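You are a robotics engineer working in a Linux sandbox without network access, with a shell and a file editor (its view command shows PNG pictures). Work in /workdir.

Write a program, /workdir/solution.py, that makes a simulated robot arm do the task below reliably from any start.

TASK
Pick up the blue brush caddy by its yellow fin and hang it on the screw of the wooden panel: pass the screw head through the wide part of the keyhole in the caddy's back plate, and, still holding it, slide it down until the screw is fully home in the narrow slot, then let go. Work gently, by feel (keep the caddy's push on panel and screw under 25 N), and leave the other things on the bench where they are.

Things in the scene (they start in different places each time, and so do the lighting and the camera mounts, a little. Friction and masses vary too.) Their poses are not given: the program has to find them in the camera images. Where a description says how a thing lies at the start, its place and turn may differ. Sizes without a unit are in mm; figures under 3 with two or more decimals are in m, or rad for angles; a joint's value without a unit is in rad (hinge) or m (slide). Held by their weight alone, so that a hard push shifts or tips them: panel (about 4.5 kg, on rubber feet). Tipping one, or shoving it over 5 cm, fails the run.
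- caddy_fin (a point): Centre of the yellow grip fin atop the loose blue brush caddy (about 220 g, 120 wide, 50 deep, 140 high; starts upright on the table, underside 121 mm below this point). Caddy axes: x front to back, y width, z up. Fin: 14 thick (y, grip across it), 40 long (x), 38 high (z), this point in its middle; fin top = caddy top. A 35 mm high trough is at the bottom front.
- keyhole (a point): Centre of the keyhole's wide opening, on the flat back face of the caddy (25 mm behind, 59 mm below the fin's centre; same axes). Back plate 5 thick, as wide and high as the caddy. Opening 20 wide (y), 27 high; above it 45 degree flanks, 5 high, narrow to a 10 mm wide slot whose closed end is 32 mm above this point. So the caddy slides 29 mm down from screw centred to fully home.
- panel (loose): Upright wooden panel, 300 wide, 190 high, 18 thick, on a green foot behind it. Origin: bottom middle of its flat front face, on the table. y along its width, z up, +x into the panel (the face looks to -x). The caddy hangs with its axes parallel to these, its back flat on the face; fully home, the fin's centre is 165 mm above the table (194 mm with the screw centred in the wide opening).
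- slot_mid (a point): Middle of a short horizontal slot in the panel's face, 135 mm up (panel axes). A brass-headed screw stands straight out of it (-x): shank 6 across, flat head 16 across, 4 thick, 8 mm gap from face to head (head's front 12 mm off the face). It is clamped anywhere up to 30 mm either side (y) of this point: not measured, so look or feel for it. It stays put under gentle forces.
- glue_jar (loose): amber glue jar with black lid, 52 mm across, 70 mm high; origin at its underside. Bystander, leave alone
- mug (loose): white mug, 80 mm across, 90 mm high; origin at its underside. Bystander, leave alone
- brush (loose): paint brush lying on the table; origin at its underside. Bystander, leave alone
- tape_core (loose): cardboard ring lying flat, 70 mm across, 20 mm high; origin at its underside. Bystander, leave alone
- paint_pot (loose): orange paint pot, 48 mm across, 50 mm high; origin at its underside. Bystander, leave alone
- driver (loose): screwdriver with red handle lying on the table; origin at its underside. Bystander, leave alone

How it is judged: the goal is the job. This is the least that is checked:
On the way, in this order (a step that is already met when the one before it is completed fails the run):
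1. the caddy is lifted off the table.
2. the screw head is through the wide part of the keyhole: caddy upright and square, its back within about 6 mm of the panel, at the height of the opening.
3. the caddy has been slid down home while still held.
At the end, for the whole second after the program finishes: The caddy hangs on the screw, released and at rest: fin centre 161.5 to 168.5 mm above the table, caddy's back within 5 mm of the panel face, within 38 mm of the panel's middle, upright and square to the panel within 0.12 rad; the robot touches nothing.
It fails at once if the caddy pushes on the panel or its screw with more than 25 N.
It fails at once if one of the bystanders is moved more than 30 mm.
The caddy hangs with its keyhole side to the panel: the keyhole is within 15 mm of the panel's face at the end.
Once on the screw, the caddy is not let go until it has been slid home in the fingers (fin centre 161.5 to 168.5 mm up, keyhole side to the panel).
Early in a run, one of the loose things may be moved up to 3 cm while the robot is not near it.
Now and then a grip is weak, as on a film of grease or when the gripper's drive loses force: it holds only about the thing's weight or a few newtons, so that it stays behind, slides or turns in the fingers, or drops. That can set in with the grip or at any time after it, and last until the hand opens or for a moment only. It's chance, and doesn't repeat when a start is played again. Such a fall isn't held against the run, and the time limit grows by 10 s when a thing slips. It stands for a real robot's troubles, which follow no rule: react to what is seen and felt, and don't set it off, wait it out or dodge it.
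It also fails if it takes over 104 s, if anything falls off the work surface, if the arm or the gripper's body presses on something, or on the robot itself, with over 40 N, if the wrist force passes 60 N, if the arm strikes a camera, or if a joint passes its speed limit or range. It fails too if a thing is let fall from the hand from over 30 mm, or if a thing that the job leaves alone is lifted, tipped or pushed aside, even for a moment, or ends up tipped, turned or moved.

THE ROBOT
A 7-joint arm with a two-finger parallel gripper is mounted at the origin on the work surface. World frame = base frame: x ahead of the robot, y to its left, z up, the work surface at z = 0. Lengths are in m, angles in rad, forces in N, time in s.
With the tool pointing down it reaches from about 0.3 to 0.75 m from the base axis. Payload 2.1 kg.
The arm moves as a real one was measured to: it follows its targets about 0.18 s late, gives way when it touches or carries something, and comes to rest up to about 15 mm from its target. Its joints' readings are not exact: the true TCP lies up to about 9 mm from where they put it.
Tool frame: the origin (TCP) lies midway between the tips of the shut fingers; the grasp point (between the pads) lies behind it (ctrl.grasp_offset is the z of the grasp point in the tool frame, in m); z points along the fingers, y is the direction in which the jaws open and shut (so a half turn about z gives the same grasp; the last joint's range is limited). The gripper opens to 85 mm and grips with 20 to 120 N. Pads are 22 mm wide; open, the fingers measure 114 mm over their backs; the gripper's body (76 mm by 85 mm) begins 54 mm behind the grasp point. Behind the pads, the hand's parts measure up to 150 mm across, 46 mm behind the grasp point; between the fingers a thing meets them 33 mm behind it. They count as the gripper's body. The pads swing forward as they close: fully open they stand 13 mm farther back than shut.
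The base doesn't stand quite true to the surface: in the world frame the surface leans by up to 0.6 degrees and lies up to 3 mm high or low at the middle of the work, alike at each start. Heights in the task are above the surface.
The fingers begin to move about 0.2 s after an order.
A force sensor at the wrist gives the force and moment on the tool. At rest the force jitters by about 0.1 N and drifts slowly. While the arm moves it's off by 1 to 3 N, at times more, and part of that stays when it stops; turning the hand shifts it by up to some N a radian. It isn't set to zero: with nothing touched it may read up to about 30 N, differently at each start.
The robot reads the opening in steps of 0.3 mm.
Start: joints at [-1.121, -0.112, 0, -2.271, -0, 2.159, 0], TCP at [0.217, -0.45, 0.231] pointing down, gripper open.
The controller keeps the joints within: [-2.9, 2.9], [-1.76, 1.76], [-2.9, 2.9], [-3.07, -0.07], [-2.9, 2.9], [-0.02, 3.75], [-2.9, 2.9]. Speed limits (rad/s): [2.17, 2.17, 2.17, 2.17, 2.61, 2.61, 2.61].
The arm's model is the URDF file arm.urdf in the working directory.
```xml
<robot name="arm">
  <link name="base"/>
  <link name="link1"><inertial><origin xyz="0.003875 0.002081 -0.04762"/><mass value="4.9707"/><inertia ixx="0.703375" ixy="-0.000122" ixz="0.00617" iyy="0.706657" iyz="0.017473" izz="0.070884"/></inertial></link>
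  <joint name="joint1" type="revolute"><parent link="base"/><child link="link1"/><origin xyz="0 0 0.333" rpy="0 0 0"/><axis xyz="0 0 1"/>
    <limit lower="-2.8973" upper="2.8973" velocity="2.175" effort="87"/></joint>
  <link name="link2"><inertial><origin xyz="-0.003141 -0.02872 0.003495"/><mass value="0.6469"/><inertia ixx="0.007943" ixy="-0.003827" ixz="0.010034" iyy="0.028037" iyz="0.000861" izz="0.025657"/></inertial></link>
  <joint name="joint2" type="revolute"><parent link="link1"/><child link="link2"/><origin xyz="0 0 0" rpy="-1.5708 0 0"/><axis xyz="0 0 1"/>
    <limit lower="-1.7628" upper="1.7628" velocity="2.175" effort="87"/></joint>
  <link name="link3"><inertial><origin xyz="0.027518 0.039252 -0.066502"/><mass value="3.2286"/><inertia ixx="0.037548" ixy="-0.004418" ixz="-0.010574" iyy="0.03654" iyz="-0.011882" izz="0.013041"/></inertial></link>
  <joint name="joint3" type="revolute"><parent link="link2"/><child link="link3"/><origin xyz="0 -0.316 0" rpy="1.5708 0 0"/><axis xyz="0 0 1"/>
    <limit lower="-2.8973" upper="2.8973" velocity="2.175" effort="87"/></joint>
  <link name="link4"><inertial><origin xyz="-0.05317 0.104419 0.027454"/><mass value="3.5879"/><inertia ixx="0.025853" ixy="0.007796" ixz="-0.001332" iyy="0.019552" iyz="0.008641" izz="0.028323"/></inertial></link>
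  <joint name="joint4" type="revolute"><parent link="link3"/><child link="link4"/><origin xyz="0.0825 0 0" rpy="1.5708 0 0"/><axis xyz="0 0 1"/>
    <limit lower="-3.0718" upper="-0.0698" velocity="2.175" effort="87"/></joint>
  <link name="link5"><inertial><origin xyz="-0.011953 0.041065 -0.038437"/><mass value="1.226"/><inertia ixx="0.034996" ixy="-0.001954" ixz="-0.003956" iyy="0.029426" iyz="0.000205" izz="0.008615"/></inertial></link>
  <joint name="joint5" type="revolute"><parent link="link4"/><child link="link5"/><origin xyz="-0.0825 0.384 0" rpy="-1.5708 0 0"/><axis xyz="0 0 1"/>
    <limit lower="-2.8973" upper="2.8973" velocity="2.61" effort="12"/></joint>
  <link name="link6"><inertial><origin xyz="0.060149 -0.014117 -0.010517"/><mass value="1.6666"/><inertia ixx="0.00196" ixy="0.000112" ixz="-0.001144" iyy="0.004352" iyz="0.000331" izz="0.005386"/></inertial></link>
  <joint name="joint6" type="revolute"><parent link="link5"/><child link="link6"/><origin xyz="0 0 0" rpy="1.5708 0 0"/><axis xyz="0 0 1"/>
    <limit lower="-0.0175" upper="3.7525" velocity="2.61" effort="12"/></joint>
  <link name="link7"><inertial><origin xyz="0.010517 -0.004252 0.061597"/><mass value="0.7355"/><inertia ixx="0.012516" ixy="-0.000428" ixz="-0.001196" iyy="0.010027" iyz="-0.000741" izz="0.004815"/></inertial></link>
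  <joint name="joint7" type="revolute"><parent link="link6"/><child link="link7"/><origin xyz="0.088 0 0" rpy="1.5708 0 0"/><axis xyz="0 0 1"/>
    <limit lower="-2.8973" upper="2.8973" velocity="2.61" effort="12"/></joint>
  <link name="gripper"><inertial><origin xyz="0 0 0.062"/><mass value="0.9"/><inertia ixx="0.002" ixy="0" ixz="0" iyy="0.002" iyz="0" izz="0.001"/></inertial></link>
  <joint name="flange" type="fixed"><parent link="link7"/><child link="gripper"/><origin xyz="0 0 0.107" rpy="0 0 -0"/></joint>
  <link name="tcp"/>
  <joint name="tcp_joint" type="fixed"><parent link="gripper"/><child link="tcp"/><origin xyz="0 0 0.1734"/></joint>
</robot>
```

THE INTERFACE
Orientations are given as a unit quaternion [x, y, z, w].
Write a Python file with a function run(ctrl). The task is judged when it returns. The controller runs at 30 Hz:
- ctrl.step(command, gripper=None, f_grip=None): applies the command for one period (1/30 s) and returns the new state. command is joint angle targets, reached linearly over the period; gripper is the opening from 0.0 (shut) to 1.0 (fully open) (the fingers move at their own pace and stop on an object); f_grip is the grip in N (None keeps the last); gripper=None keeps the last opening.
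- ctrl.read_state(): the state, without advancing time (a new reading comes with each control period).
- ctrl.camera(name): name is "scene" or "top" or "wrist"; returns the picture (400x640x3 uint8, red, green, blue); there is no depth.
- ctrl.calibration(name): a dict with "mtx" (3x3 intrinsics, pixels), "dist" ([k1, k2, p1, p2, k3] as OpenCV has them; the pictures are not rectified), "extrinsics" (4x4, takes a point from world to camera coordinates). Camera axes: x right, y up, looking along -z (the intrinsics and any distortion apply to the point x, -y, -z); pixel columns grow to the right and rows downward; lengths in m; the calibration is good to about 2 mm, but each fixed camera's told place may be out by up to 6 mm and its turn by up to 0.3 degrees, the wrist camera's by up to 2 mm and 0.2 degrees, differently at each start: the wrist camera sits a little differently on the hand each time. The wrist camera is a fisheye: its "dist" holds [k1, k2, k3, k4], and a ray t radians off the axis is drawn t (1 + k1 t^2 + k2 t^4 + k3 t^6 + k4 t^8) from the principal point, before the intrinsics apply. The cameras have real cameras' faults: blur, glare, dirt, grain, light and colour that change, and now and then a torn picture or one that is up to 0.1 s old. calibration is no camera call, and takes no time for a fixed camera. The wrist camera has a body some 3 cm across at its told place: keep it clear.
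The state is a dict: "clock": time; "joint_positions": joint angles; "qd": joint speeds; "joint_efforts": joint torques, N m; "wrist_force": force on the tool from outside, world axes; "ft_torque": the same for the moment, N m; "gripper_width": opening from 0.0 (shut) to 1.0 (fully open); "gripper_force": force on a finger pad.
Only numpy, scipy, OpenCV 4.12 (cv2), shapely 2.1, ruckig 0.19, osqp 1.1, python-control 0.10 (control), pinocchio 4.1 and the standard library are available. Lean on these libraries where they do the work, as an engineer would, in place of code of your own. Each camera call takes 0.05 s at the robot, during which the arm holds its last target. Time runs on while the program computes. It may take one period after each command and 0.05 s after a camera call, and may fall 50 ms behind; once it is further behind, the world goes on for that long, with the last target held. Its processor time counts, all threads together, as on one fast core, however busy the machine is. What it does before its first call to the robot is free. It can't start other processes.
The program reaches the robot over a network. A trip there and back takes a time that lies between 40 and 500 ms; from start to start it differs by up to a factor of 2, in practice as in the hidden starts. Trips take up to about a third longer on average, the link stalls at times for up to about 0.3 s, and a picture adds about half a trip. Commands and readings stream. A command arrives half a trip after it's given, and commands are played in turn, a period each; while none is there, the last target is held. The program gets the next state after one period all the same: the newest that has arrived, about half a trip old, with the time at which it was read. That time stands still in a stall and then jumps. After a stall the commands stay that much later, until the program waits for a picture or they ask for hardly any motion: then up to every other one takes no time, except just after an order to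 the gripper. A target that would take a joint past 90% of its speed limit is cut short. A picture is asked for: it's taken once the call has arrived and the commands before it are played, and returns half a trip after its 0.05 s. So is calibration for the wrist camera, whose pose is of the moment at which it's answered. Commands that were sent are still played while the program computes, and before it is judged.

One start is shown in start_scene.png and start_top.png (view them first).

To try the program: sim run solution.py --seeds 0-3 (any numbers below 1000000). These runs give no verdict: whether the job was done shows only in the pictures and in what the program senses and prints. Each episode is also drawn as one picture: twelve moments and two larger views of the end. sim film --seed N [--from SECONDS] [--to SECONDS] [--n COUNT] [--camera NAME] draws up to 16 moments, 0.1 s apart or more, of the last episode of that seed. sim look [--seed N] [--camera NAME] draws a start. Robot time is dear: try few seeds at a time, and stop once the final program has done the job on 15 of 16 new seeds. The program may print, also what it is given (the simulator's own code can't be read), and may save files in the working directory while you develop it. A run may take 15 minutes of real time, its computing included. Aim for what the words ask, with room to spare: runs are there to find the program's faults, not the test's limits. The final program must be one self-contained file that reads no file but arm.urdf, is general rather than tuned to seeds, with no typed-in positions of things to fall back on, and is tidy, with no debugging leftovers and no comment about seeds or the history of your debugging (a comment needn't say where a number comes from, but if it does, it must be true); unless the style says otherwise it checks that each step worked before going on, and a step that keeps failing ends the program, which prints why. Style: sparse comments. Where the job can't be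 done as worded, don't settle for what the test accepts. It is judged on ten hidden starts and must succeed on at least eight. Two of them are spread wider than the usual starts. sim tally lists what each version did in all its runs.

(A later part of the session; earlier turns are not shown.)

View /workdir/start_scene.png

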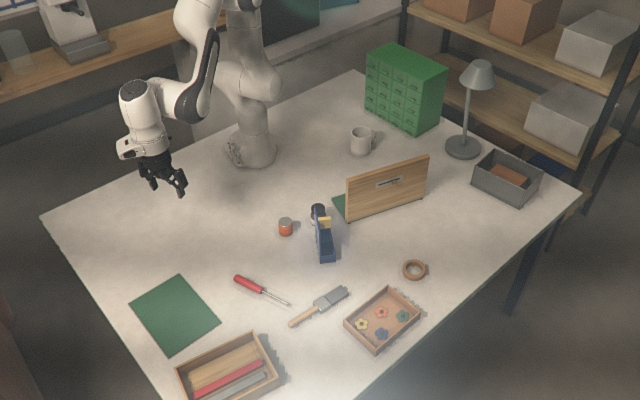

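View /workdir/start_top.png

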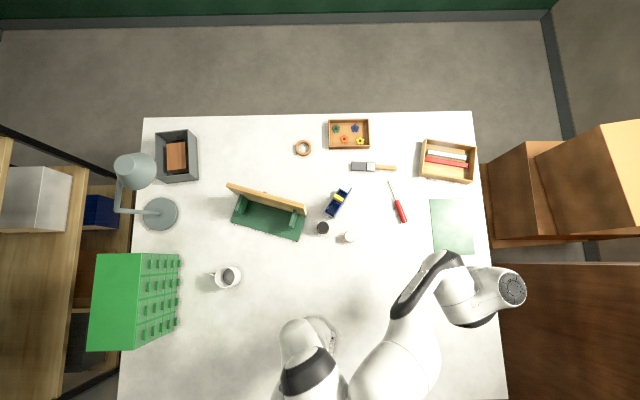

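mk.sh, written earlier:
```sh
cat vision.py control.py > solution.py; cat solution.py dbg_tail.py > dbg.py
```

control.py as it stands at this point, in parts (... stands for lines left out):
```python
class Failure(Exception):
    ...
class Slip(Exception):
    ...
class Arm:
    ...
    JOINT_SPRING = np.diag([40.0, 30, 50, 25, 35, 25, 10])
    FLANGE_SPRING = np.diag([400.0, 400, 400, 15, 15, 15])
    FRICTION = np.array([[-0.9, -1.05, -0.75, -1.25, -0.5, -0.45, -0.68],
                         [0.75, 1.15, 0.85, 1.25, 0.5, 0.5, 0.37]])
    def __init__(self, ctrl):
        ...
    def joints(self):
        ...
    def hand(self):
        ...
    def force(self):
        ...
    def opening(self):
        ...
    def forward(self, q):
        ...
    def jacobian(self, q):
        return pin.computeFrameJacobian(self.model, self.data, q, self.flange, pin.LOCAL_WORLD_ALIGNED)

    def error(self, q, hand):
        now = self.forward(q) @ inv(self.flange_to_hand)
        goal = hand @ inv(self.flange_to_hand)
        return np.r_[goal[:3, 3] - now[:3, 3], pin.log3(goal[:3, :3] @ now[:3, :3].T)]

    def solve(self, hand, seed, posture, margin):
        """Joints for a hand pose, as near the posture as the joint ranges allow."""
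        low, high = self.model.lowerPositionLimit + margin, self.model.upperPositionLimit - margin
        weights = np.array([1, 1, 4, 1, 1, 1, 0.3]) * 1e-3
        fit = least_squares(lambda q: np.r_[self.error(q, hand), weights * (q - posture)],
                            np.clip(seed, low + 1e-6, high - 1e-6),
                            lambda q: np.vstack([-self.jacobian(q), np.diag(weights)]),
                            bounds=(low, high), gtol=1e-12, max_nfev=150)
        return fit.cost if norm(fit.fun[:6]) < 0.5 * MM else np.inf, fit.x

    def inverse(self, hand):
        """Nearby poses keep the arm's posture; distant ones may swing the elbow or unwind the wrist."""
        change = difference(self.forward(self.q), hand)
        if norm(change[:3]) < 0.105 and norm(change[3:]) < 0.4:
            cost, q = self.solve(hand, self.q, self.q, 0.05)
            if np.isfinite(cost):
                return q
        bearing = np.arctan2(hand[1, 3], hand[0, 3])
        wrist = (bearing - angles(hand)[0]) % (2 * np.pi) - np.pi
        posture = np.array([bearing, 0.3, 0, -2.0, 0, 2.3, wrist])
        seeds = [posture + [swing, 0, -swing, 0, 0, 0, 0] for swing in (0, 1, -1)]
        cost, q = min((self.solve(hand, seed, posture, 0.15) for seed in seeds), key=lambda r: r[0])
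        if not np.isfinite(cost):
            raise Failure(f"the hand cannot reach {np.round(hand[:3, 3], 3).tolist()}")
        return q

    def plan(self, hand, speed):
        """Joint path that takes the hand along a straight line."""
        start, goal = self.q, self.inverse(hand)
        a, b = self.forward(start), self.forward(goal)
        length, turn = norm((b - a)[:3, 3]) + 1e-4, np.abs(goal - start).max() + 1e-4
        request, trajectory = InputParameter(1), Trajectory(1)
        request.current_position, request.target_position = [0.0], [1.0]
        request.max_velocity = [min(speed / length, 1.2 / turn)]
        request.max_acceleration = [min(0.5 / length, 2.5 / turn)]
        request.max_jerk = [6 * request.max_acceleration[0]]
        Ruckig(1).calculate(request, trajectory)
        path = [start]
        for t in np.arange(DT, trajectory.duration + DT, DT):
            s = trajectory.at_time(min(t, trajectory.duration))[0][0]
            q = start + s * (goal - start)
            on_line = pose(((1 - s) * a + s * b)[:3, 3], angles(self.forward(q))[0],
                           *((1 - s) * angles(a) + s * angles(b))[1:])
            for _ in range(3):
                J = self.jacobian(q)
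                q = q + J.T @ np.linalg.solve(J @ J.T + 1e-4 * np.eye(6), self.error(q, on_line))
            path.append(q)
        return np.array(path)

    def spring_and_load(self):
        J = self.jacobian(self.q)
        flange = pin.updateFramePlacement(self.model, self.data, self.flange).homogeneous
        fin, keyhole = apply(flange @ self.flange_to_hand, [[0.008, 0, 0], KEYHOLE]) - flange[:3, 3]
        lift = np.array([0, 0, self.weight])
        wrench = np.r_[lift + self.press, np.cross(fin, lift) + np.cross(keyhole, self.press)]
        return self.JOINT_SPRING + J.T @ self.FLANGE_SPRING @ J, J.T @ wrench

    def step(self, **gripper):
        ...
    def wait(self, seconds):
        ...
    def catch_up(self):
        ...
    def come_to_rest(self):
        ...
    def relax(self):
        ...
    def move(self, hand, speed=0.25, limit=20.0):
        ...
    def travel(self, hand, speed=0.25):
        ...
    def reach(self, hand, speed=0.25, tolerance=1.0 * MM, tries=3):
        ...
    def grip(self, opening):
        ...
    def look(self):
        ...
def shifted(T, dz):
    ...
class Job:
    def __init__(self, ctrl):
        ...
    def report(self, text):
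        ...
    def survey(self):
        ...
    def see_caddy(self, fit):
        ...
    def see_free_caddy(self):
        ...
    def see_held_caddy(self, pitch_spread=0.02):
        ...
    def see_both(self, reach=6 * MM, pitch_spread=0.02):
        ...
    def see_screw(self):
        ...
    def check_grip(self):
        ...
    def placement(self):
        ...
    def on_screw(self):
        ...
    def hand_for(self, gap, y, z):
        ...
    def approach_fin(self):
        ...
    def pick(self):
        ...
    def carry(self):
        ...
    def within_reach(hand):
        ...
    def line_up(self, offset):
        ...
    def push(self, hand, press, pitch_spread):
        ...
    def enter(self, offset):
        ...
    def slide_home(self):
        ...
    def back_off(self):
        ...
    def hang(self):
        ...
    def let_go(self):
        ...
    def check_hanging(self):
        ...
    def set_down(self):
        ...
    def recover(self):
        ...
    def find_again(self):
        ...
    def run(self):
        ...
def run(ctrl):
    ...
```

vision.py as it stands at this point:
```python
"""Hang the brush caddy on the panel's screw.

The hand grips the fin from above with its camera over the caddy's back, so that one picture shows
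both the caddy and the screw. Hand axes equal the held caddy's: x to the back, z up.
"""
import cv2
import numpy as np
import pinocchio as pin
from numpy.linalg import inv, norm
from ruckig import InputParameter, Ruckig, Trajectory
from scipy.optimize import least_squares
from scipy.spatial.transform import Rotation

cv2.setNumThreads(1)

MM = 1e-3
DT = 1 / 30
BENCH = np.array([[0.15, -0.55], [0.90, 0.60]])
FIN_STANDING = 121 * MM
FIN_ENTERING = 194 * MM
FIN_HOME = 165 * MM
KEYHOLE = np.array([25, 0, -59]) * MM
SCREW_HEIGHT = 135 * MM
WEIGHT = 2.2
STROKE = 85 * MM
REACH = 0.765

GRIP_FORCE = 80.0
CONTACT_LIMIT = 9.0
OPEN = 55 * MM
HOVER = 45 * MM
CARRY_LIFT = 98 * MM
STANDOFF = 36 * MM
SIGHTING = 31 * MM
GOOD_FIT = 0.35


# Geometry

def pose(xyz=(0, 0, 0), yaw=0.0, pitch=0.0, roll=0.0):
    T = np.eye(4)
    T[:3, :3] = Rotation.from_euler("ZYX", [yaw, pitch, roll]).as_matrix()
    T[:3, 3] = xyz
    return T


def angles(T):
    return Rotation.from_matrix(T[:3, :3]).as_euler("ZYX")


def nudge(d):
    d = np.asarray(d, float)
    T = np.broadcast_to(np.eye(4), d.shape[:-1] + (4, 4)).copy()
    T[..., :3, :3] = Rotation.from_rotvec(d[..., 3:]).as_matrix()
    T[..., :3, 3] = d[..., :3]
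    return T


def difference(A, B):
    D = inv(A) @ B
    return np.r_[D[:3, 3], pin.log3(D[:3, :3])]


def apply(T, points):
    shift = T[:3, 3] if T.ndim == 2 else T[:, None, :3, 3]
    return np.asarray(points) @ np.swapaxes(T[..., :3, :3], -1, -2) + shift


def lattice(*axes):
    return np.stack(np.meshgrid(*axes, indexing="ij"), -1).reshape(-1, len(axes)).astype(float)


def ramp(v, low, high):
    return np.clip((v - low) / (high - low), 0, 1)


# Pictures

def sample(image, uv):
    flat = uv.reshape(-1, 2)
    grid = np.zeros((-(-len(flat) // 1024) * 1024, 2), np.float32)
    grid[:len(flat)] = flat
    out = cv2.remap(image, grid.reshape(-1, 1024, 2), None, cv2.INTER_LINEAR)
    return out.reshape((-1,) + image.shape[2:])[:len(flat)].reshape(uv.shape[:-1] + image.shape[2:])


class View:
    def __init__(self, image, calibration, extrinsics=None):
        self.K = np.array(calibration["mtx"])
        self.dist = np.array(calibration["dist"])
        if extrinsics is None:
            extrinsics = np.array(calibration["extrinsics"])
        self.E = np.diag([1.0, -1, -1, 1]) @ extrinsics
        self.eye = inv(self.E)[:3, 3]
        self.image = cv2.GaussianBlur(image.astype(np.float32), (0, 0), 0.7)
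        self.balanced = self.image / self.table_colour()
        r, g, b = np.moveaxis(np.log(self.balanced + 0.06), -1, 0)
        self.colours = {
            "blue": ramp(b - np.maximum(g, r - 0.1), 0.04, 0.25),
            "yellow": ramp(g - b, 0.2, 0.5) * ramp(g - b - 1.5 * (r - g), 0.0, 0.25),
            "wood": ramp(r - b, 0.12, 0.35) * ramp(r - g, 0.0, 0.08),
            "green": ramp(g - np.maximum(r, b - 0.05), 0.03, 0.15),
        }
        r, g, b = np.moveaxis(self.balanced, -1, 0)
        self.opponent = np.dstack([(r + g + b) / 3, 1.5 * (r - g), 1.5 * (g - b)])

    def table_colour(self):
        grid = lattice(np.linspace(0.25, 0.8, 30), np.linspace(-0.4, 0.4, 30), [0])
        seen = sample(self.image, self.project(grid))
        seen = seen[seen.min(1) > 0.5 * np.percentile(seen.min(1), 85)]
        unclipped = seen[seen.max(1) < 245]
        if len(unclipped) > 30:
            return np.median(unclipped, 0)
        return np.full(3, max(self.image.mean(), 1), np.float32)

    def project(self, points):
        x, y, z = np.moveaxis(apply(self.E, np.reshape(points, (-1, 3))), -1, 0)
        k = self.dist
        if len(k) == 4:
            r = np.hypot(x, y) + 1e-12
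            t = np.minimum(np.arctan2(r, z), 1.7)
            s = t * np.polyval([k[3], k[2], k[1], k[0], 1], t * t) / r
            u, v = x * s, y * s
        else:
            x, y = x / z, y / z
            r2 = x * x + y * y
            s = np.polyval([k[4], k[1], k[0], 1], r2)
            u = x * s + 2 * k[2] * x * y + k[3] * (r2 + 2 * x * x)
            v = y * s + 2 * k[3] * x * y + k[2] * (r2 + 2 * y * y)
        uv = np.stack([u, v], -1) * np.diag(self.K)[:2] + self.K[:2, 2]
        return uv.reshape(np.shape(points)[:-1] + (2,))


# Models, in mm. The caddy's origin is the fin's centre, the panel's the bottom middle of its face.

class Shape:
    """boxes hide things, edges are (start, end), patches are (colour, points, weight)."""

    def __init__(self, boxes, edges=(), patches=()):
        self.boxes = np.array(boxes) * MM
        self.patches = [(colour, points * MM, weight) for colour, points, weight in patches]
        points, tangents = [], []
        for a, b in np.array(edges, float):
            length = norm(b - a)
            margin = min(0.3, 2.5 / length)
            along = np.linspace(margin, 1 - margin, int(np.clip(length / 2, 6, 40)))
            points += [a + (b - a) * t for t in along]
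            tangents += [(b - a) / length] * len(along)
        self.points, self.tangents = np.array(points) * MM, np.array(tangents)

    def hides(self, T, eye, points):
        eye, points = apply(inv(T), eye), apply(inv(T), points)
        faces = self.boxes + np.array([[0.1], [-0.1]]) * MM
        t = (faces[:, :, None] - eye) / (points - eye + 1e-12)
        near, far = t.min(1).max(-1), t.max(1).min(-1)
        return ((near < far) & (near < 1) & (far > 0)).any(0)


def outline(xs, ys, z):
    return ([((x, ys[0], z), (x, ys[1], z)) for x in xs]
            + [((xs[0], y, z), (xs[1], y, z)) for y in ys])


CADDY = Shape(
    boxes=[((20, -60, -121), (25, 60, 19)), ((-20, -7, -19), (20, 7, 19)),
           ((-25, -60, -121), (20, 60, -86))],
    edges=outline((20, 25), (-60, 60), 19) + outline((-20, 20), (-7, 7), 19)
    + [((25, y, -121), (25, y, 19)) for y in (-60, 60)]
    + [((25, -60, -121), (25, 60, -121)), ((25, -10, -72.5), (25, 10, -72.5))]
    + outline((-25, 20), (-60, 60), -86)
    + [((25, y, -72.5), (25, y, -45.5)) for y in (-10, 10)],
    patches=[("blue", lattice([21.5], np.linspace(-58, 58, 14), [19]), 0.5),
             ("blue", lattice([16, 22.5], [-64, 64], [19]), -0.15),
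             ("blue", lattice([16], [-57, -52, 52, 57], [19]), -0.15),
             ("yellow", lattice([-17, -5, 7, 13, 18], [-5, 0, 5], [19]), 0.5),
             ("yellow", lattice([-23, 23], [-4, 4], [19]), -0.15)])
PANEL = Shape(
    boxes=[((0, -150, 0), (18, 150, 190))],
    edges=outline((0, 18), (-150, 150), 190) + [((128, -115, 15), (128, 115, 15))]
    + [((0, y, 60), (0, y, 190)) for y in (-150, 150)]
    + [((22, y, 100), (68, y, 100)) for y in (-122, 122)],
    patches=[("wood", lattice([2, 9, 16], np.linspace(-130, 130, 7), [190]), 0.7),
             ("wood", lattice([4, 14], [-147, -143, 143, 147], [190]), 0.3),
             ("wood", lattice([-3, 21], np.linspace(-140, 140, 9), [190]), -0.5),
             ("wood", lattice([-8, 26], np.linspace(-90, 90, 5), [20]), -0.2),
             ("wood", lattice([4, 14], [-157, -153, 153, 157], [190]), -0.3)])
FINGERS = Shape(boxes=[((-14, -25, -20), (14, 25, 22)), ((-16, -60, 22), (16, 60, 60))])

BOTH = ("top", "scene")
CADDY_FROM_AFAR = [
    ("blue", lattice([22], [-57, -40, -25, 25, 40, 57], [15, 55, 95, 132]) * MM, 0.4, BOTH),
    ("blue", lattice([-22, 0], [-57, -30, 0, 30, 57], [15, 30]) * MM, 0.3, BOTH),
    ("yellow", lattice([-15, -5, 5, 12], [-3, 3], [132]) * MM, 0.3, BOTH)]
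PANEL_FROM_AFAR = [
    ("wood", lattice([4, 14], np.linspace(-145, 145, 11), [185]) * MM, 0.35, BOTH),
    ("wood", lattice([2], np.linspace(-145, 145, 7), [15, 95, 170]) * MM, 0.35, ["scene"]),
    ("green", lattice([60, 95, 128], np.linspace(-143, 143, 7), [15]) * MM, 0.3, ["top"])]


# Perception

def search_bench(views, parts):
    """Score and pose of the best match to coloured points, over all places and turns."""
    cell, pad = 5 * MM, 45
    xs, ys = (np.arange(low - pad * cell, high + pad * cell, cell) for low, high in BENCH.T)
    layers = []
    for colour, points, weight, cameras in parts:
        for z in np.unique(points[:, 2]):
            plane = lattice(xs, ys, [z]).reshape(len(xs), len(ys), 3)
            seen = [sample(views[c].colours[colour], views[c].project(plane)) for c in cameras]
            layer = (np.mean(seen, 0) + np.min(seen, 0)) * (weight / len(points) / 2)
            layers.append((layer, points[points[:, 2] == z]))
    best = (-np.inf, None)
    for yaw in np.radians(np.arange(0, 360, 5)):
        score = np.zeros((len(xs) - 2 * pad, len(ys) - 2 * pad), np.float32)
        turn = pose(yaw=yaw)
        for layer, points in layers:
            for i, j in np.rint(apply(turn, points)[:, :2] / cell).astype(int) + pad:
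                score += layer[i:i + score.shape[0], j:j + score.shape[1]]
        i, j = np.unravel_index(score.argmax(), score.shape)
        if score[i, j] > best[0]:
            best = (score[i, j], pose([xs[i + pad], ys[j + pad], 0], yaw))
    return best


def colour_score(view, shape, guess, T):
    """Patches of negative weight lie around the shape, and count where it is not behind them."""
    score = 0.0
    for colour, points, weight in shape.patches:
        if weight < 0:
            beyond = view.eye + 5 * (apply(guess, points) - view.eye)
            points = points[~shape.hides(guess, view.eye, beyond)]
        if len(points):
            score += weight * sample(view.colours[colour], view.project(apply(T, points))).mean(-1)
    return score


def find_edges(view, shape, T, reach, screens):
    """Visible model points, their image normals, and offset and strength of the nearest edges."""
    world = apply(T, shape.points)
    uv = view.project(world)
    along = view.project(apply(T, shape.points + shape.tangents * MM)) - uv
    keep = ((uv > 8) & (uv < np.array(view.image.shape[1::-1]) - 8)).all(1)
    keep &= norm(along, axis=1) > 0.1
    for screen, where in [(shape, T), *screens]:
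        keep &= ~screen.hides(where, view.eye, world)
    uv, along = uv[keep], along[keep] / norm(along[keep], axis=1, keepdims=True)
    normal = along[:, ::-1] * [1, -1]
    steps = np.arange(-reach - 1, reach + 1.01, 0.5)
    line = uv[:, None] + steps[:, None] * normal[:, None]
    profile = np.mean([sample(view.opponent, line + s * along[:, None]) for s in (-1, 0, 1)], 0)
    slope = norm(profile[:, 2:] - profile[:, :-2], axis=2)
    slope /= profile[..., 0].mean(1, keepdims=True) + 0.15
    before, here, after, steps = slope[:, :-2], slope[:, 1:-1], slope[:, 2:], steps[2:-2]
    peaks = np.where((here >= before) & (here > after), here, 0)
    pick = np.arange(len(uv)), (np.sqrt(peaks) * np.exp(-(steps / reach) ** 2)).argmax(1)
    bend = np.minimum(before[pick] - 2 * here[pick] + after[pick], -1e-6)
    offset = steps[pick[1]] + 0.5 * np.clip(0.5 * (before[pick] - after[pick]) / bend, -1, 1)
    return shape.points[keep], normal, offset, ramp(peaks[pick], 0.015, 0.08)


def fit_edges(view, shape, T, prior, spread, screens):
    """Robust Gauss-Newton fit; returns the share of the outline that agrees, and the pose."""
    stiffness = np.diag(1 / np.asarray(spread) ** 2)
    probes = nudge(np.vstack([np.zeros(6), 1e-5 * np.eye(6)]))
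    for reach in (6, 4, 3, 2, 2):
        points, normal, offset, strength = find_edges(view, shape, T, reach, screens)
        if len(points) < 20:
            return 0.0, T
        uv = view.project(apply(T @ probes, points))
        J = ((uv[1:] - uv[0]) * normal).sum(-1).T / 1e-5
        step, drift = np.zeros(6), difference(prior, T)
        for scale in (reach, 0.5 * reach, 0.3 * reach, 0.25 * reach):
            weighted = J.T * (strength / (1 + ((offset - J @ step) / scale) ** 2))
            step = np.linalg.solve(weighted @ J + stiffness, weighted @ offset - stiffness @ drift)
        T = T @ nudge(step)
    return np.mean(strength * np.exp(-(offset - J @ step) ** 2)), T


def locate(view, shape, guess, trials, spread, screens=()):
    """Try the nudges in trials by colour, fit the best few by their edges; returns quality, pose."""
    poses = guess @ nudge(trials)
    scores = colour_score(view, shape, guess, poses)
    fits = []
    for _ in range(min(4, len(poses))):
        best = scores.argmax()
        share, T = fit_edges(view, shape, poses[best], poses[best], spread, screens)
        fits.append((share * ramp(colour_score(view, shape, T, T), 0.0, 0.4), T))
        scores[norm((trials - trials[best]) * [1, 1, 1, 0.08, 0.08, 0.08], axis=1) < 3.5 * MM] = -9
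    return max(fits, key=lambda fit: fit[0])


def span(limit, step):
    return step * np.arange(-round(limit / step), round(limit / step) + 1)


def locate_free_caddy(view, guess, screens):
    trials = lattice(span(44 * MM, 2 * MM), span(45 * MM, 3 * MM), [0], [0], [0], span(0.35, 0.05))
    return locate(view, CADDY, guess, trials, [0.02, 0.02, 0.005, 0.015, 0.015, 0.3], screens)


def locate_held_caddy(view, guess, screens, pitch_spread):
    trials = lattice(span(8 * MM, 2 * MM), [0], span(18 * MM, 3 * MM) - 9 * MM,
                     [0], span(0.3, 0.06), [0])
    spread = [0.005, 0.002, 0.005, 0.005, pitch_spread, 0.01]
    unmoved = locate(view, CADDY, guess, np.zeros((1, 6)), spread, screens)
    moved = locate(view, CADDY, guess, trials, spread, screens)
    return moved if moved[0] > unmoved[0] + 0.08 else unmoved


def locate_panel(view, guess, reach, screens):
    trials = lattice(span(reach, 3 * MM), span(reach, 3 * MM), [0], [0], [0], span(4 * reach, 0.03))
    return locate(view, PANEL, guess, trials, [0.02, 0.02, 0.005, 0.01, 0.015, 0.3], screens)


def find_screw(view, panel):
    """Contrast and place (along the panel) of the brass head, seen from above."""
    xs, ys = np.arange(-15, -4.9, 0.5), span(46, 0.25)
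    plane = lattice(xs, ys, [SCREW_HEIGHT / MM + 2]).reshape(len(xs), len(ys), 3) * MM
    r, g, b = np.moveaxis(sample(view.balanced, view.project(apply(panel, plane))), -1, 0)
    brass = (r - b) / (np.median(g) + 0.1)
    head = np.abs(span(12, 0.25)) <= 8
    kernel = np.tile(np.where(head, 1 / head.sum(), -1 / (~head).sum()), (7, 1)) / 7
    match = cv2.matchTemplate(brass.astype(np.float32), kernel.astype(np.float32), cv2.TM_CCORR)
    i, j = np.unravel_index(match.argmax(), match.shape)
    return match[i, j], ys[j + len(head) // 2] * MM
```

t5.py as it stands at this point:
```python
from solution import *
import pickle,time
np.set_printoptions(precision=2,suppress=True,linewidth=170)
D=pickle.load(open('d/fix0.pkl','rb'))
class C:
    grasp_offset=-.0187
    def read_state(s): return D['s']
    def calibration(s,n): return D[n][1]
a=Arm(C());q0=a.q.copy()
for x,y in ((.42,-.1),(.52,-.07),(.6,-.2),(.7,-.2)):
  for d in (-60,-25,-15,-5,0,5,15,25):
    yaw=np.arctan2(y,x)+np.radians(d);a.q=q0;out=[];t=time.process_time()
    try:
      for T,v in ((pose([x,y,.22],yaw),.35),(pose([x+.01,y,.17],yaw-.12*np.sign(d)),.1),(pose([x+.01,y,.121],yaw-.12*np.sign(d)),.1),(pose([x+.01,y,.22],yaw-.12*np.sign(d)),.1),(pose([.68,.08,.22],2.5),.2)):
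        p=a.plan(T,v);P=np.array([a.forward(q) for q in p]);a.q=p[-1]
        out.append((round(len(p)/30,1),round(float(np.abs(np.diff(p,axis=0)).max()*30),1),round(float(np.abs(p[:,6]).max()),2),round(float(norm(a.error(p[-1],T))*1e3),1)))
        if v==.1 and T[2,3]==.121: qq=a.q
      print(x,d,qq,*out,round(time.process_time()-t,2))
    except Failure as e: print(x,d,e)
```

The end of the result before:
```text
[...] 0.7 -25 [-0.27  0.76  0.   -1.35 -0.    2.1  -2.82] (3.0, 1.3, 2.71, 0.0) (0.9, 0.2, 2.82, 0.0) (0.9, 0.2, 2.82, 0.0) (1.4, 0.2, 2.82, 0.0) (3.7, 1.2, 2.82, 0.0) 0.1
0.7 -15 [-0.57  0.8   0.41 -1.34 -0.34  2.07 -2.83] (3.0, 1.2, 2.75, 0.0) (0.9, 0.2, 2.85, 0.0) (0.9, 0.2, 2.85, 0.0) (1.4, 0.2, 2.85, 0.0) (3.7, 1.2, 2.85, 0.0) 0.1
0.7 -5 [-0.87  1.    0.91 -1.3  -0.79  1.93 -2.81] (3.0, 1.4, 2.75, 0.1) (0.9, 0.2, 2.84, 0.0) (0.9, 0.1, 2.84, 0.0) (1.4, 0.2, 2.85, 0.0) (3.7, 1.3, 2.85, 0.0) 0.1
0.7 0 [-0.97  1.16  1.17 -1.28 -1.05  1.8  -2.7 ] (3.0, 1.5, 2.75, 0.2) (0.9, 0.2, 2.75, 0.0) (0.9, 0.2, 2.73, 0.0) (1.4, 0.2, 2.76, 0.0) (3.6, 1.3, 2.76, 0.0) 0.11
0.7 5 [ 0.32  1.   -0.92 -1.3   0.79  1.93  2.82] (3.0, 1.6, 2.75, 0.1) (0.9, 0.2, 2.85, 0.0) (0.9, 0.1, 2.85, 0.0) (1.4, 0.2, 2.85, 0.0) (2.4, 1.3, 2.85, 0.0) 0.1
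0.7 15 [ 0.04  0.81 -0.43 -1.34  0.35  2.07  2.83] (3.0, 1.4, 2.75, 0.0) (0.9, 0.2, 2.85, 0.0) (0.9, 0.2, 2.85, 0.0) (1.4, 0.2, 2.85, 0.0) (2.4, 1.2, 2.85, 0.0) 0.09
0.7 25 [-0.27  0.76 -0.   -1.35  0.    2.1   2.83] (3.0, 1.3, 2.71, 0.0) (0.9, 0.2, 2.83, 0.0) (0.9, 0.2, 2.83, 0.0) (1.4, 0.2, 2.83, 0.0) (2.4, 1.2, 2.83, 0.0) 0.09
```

```bash
cd /workdir; python - <<'E'
s=open('control.py').read()
s=s.replace("def solve(self, hand, seed, posture, margin):","def solve(self, hand, seed, posture, weights, margin):").replace("weights = np.array([1, 1, 4, 1, 1, 1, 0.3]) * 1e-3","weights = np.array(weights) * 1e-3")
s=s.replace("self.solve(hand, self.q, self.q, 0.05)","self.solve(hand, self.q, self.q, [1, 1, 3, 1, 1, 1, 0.3], 0.06)")
s=s.replace('''        cost, q = min((self.solve(hand, seed, posture, 0.15) for seed in seeds), key=lambda r: r[0])
''','''        cost, q = min((self.solve(hand, seed, posture, [0.5, 0, 0.5, 0, 4, 0, 0], 0.15)
                       for seed in seeds), key=lambda solution: solution[0])
''')
a=s.index("        length, turn = norm");b=s.index("    def spring_and_load")
s=s[:a]+'''        shares, path = np.linspace(0, 1, 41), []
        for s in shares:
            q = start + s * (goal - start)
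            on_line = pose(((1 - s) * a + s * b)[:3, 3], angles(self.forward(q))[0],
                           *((1 - s) * angles(a) + s * angles(b))[1:])
            for _ in range(6):
                J = self.jacobian(q)
                q = q + J.T @ np.linalg.solve(J @ J.T + 2e-3 * np.eye(6), self.error(q, on_line))
            path.append(q)
        length = norm((b - a)[:3, 3]) + 1e-4
        turn = np.abs(np.diff(path, axis=0)).max() / shares[1] + 1e-4
        request, trajectory = InputParameter(1), Trajectory(1)
        request.current_position, request.target_position = [0.0], [1.0]
        request.max_velocity = [min(speed / length, 1.3 / turn)]
        request.max_acceleration = [min(0.5 / length, 2.5 / turn)]
        request.max_jerk = [6 * request.max_acceleration[0]]
        Ruckig(1).calculate(request, trajectory)
        times = np.minimum(np.arange(0, trajectory.duration + DT, DT), trajectory.duration)
        return CubicSpline(shares, path)([trajectory.at_time(t)[0][0] for t in times])

'''+s[b:]
open('control.py','w').write(s)
s=open('vision.py').read()
s=s.replace("from scipy.optimize","from scipy.interpolate import CubicSpline\nfrom scipy.optimize")
open('vision.py','w').write(s)
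s=open('t5.py').read()
s=s.replace("((.42,-.1),(.52,-.07),(.6,-.2),(.7,-.2))","((.38,-.1),(.44,-.1),(.47,-.1),(.52,-.07),(.56,-.1),(.6,-.2),(.72,-.2))").replace("(-60,-25,-15,-5,0,5,15,25)","(-60,-20,-12,-1,5,15)")
s=s.replace("round(float(norm(a.error(p[-1],T))*1e3),1)","round(float(norm(np.cross(P[:,:3,3]-P[0,:3,3],(P[-1]-P[0])[:3,3]),axis=1).max()/norm((P[-1]-P[0])[:3,3])*1e3),1)")
open('t5.py','w').write(s)
E
sh mk.sh; OMP_NUM_THREADS=1 python t5.py
```

```text
0.38 -60 [-0.25 -0.15  0.   -2.71  0.    2.56 -2.21] (2.5, 1.2, 2.09, 0.0) (0.9, 0.3, 2.21, 0.0) (0.9, 0.3, 2.21, 0.0) (1.4, 0.3, 2.21, 0.0) (3.2, 1.3, 2.21, 0.0) 0.11
0.38 -20 [ 0.07 -0.16 -0.34 -2.71 -0.1   2.56 -2.84] (3.1, 1.3, 2.75, 0.0) (0.9, 0.3, 2.84, 0.0) (0.9, 0.3, 2.84, 0.0) (1.4, 0.3, 2.84, 0.0) (3.5, 1.3, 2.78, 0.0) 0.11
0.38 -12 [ 0.55 -0.22 -0.85 -2.7  -0.29  2.54 -2.84] (3.1, 1.2, 2.75, 0.0) (0.9, 0.4, 2.84, 0.0) (0.9, 0.4, 2.84, 0.0) (1.4, 0.4, 2.84, 0.0) (3.6, 1.3, 2.7, 0.0) 0.1
0.38 -1 [ 0.88 -0.36 -1.2  -2.68 -0.56  2.47 -2.84] (3.2, 1.2, 2.75, 0.0) (0.9, 0.4, 2.84, 0.0) (0.9, 0.4, 2.84, 0.0) (1.4, 0.5, 2.84, 0.0) (3.8, 1.3, 2.68, 0.0) 0.1
0.38 5 [-1.31 -0.31  1.12 -2.69  0.48  2.49  2.84] (3.0, 1.3, 2.75, 0.0) (0.9, 0.4, 2.84, 0.0) (0.9, 0.4, 2.84, 0.0) (1.4, 0.4, 2.84, 0.0) (2.8, 1.2, 2.67, 0.0) 0.1
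0.38 15 [-0.95 -0.2   0.73 -2.7   0.23  2.54  2.84] (3.0, 1.3, 2.75, 0.0) (0.9, 0.4, 2.84, 0.0) (0.9, 0.4, 2.84, 0.0) (1.4, 0.4, 2.84, 0.0) (2.7, 1.2, 2.72, 0.0) 0.1
0.44 -60 [-0.22  0.    0.   -2.52 -0.    2.53 -2.21] (2.5, 1.2, 2.09, 0.0) (0.9, 0.3, 2.21, 0.0) (0.9, 0.3, 2.21, 0.0) (1.4, 0.3, 2.21, 0.0) (3.1, 1.3, 2.21, 0.0) 0.11
0.44 -20 [ 1.37 -0.17 -1.62 -2.51 -0.29  2.5  -2.7 ] (3.0, 1.2, 2.75, 0.0) (1.0, 0.7, 2.84, 0.0) (1.6, 1.3, 2.84, 0.1) (1.7, 0.5, 2.7, 0.1) (3.7, 1.3, 2.38, 0.0) 0.11
0.44 -12 [ 1.37 -0.22 -1.62 -2.51 -0.36  2.49 -2.79] (3.1, 1.2, 2.75, 0.0) (1.1, 0.7, 2.84, 0.0) (1.2, 0.9, 2.84, 0.0) (1.6, 0.5, 2.79, 0.0) (3.8, 1.3, 2.51, 0.0) 0.11
0.44 -1 [ 1.36 -0.44 -1.62 -2.48 -0.67  2.38 -2.76] (3.1, 1.2, 2.75, 0.0) (1.0, 0.5, 2.84, 0.0) (0.9, 0.6, 2.84, 0.0) (1.4, 0.5, 2.76, 0.0) (3.9, 1.3, 2.65, 0.1) 0.11
0.44 5 [-1.8  -0.35  1.62 -2.49  0.55  2.43  2.78] (3.0, 1.3, 2.75, 0.0) (1.0, 0.6, 2.84, 0.0) (1.0, 0.7, 2.84, 0.0) (1.5, 0.5, 2.78, 0.0) (3.6, 1.3, 2.61, 0.1) 0.11
0.44 15 [-1.81 -0.2   1.62 -2.51  0.33  2.5   2.77] (3.0, 1.3, 2.75, 0.0) (1.1, 0.8, 2.84, 0.0) (1.2, 1.0, 2.84, 0.0) (1.7, 0.5, 2.77, 0.0) (3.2, 1.3, 2.47, 0.1) 0.11
0.47 -60 [-0.21  0.08  0.   -2.42 -0.    2.5  -2.21] (2.5, 1.2, 2.09, 0.0) (0.9, 0.3, 2.21, 0.0) (0.9, 0.3, 2.21, 0.0) (1.4, 0.3, 2.21, 0.0) (3.1, 1.3, 2.21, 0.0) 0.11
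0.47 -20 [ 1.5  -0.59 -1.71 -2.37 -0.82  2.28 -2.34] (3.0, 1.2, 2.75, 0.0) (1.5, 1.2, 2.84, 0.0) (1.9, 1.2, 2.85, 0.9) (1.4, 0.4, 2.35, 0.0) (9.0, 1.5, 2.35, 8.1) 0.12
0.47 -12 [ 1.52 -0.53 -1.73 -2.38 -0.75  2.32 -2.52] (3.2, 1.2, 2.75, 0.0) (1.2, 0.9, 2.84, 0.0) (1.2, 0.9, 2.84, 0.0) (1.4, 0.4, 2.52, 0.0) (7.9, 1.5, 2.51, 6.1) 0.11
0.47 -1 [ 1.5  -0.63 -1.7  -2.36 -0.85  2.25 -2.65] (3.1, 1.2, 2.75, 0.0) (1.0, 0.5, 2.84, 0.0) (0.9, 0.6, 2.84, 0.0) (1.4, 0.4, 2.68, 0.0) (9.3, 1.4, 2.68, 8.1) 0.11
0.47 5 [-1.91 -0.58  1.72 -2.37  0.8   2.28  2.62] (3.0, 1.3, 2.75, 0.0) (1.0, 0.6, 2.84, 0.0) (1.0, 0.7, 2.84, 0.0) (1.4, 0.4, 2.63, 0.0) (8.0, 1.4, 2.63, 7.5) 0.11
0.47 15 [-1.93 -0.53  1.73 -2.38  0.74  2.32  2.48] (3.1, 1.2, 2.75, 0.0) (1.3, 1.0, 2.84, 0.0) (1.3, 0.9, 2.84, 0.0) (1.4, 0.4, 2.48, 0.0) (9.1, 1.5, 2.47, 8.1) 0.11
0.52 -60 [-0.13  0.19  0.   -2.27 -0.    2.46 -2.21] (2.5, 1.2, 2.09, 0.0) (0.9, 0.2, 2.21, 0.0) (0.9, 0.2, 2.21, 0.0) (1.4, 0.2, 2.21, 0.0) (3.1, 1.3, 2.21, 0.0) 0.09
0.52 -20 [ 1.73 -0.7  -1.82 -2.21 -0.87  2.19 -2.33] (4.9, 0.9, 2.75, 0.4) (1.6, 0.7, 2.75, 0.9) (0.9, 0.5, 2.46, 0.0) (1.4, 0.3, 2.51, 0.0) (25.3, 1.5, 2.51, 65.6) 0.11
0.52 -12 [ 1.73 -0.72 -1.8  -2.21 -0.89  2.17 -2.45] (4.0, 1.1, 2.75, 0.0) (1.1, 0.8, 2.75, 0.0) (0.9, 0.5, 2.58, 0.0) (1.4, 0.3, 2.63, 0.0) (27.8, 1.5, 2.63, 70.8) 0.1
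0.52 -1 [-1.44  0.83  1.39 -2.19 -0.99  2.1  -2.59] (29.4, 1.5, 2.75, 74.3) (0.9, 0.5, 2.75, 0.0) (0.9, 0.4, 2.7, 0.0) (1.4, 0.3, 2.74, 0.0) (3.5, 1.3, 2.74, 0.0) 0.1
0.52 5 [-1.97 -0.78  1.77 -2.2   0.95  2.13  2.55] (3.0, 1.3, 2.75, 0.0) (1.0, 0.6, 2.75, 0.0) (0.9, 0.4, 2.66, 0.0) (1.4, 0.3, 2.71, 0.0) (30.3, 1.5, 2.71, 77.8) 0.1
0.52 15 [-2.   -0.7   1.81 -2.21  0.88  2.19  2.42] (4.0, 1.1, 2.75, 0.1) (1.3, 0.8, 2.75, 0.0) (0.9, 0.5, 2.55, 0.0) (1.4, 0.3, 2.6, 0.0) (26.8, 1.5, 2.62, 68.1) 0.11
0.56 -60 [-0.17  0.3   0.   -2.11 -0.    2.4  -2.21] (2.6, 1.2, 2.09, 0.0) (0.9, 0.2, 2.21, 0.0) (0.9, 0.2, 2.21, 0.0) (1.4, 0.2, 2.21, 0.0) (3.1, 1.3, 2.21, 0.0) 0.1
0.56 -20 [-0.57  0.32  0.41 -2.1  -0.18  2.39 -2.78] (2.9, 1.3, 2.75, 0.0) (0.9, 0.2, 2.82, 0.0) (0.9, 0.2, 2.82, 0.0) (1.4, 0.2, 2.84, 0.0) (3.6, 1.3, 2.84, 0.0) 0.1
0.56 -12 [-1.15  0.55  1.03 -2.07 -0.63  2.27 -2.63] (3.1, 1.3, 2.75, 0.0) (0.9, 0.4, 2.75, 0.0) (0.9, 0.3, 2.74, 0.0) (1.4, 0.3, 2.84, 0.0) (3.6, 1.3, 2.84, 0.0) 0.1
0.56 -1 [-1.32  0.81  1.27 -2.04 -0.93  2.1  -2.65] (6.3, 1.4, 2.75, 3.7) (0.9, 0.4, 2.75, 0.0) (0.9, 0.3, 2.74, 0.0) (1.4, 0.3, 2.84, 0.0) (3.5, 1.3, 2.84, 0.0) 0.1
0.56 5 [ 0.94  0.72 -1.2  -2.05  0.84  2.16  2.64] (3.5, 1.3, 2.75, 0.2) (0.9, 0.4, 2.75, 0.0) (0.9, 0.4, 2.73, 0.0) (1.4, 0.3, 2.84, 0.0) (2.4, 1.3, 2.84, 0.0) 0.1
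0.56 15 [ 0.68  0.46 -0.89 -2.09  0.49  2.33  2.67] (3.2, 1.3, 2.75, 0.0) (0.9, 0.3, 2.77, 0.0) (0.9, 0.3, 2.77, 0.0) (1.4, 0.3, 2.84, 0.0) (2.4, 1.3, 2.84, 0.0) 0.1
0.6 -60 [-0.32  0.46  0.   -1.85 -0.    2.31 -2.21] (2.5, 1.2, 2.09, 0.0) (0.9, 0.2, 2.21, 0.0) (0.9, 0.2, 2.21, 0.0) (1.4, 0.2, 2.21, 0.0) (3.0, 1.3, 2.21, 0.0) 0.1
0.6 -20 [-0.53  0.47  0.23 -1.85 -0.14  2.3  -2.82] (2.9, 1.3, 2.75, 0.0) (0.9, 0.2, 2.84, 0.0) (0.9, 0.2, 2.84, 0.0) (1.4, 0.2, 2.84, 0.0) (3.5, 1.3, 2.84, 0.0) 0.1
0.6 -12 [-0.94  0.58  0.7  -1.83 -0.46  2.24 -2.76] (3.0, 1.3, 2.75, 0.0) (0.9, 0.2, 2.81, 0.0) (0.9, 0.2, 2.81, 0.0) (1.4, 0.2, 2.84, 0.0) (3.5, 1.3, 2.84, 0.0) 0.1
0.6 -1 [-1.24  0.84  1.1  -1.79 -0.85  2.06 -2.74] (3.3, 1.3, 2.75, 0.0) (0.9, 0.3, 2.8, 0.0) (0.9, 0.2, 2.8, 0.0) (1.4, 0.2, 2.84, 0.0) (3.6, 1.3, 2.84, 0.0) 0.1
0.6 5 [ 0.53  0.74 -0.98 -1.81  0.72  2.14  2.74] (3.3, 1.3, 2.75, 0.0) (0.9, 0.2, 2.81, 0.0) (0.9, 0.2, 2.81, 0.0) (1.4, 0.2, 2.84, 0.0) (2.4, 1.3, 2.84, 0.0) 0.1
0.6 15 [ 0.16  0.52 -0.53 -1.84  0.34  2.27  2.79] (3.1, 1.3, 2.75, 0.0) (0.9, 0.2, 2.83, 0.0) (0.9, 0.2, 2.83, 0.0) (1.4, 0.2, 2.84, 0.0) (2.3, 1.3, 2.84, 0.0) 0.1
0.72 -60 [-0.27  0.83  0.   -1.21 -0.    2.04 -2.21] (3.1, 1.0, 2.09, 0.0) (0.9, 0.2, 2.21, 0.0) (0.9, 0.2, 2.21, 0.0) (1.4, 0.2, 2.21, 0.0) (3.0, 1.3, 2.21, 0.0) 0.1
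0.72 -20 [-0.41  0.85  0.21 -1.21 -0.17  2.04 -2.83] (3.1, 1.2, 2.75, 0.0) (0.9, 0.2, 2.84, 0.0) (0.9, 0.2, 2.84, 0.0) (1.4, 0.2, 2.84, 0.0) (3.6, 1.3, 2.84, 0.0) 0.1
0.72 -12 [-0.66  0.94  0.62 -1.19 -0.53  1.97 -2.82] (3.1, 1.2, 2.75, 0.0) (0.9, 0.2, 2.84, 0.0) (0.9, 0.2, 2.84, 0.0) (1.4, 0.2, 2.84, 0.0) (3.7, 1.3, 2.84, 0.0) 0.1
0.72 -1 [-0.92  1.29  1.3  -1.14 -1.2   1.69 -2.82] (3.6, 1.3, 2.75, 0.0) (0.9, 0.3, 2.84, 0.0) (0.9, 0.1, 2.84, 0.0) (1.4, 0.2, 2.84, 0.0) (4.2, 1.3, 2.84, 0.0) 0.1
0.72 5 [ 0.31  1.12 -1.03 -1.16  0.92  1.83  2.81] (3.7, 1.3, 2.75, 0.0) (0.9, 0.2, 2.84, 0.0) (0.9, 0.1, 2.84, 0.0) (1.4, 0.2, 2.84, 0.0) (2.7, 1.2, 2.84, 0.0) 0.1
0.72 15 [ 0.04  0.9  -0.48 -1.2   0.41  2.    2.82] (3.3, 1.3, 2.75, 0.0) (0.9, 0.2, 2.84, 0.0) (0.9, 0.2, 2.84, 0.0) (1.4, 0.2, 2.84, 0.0) (2.4, 1.3, 2.84, 0.0) 0.09
```

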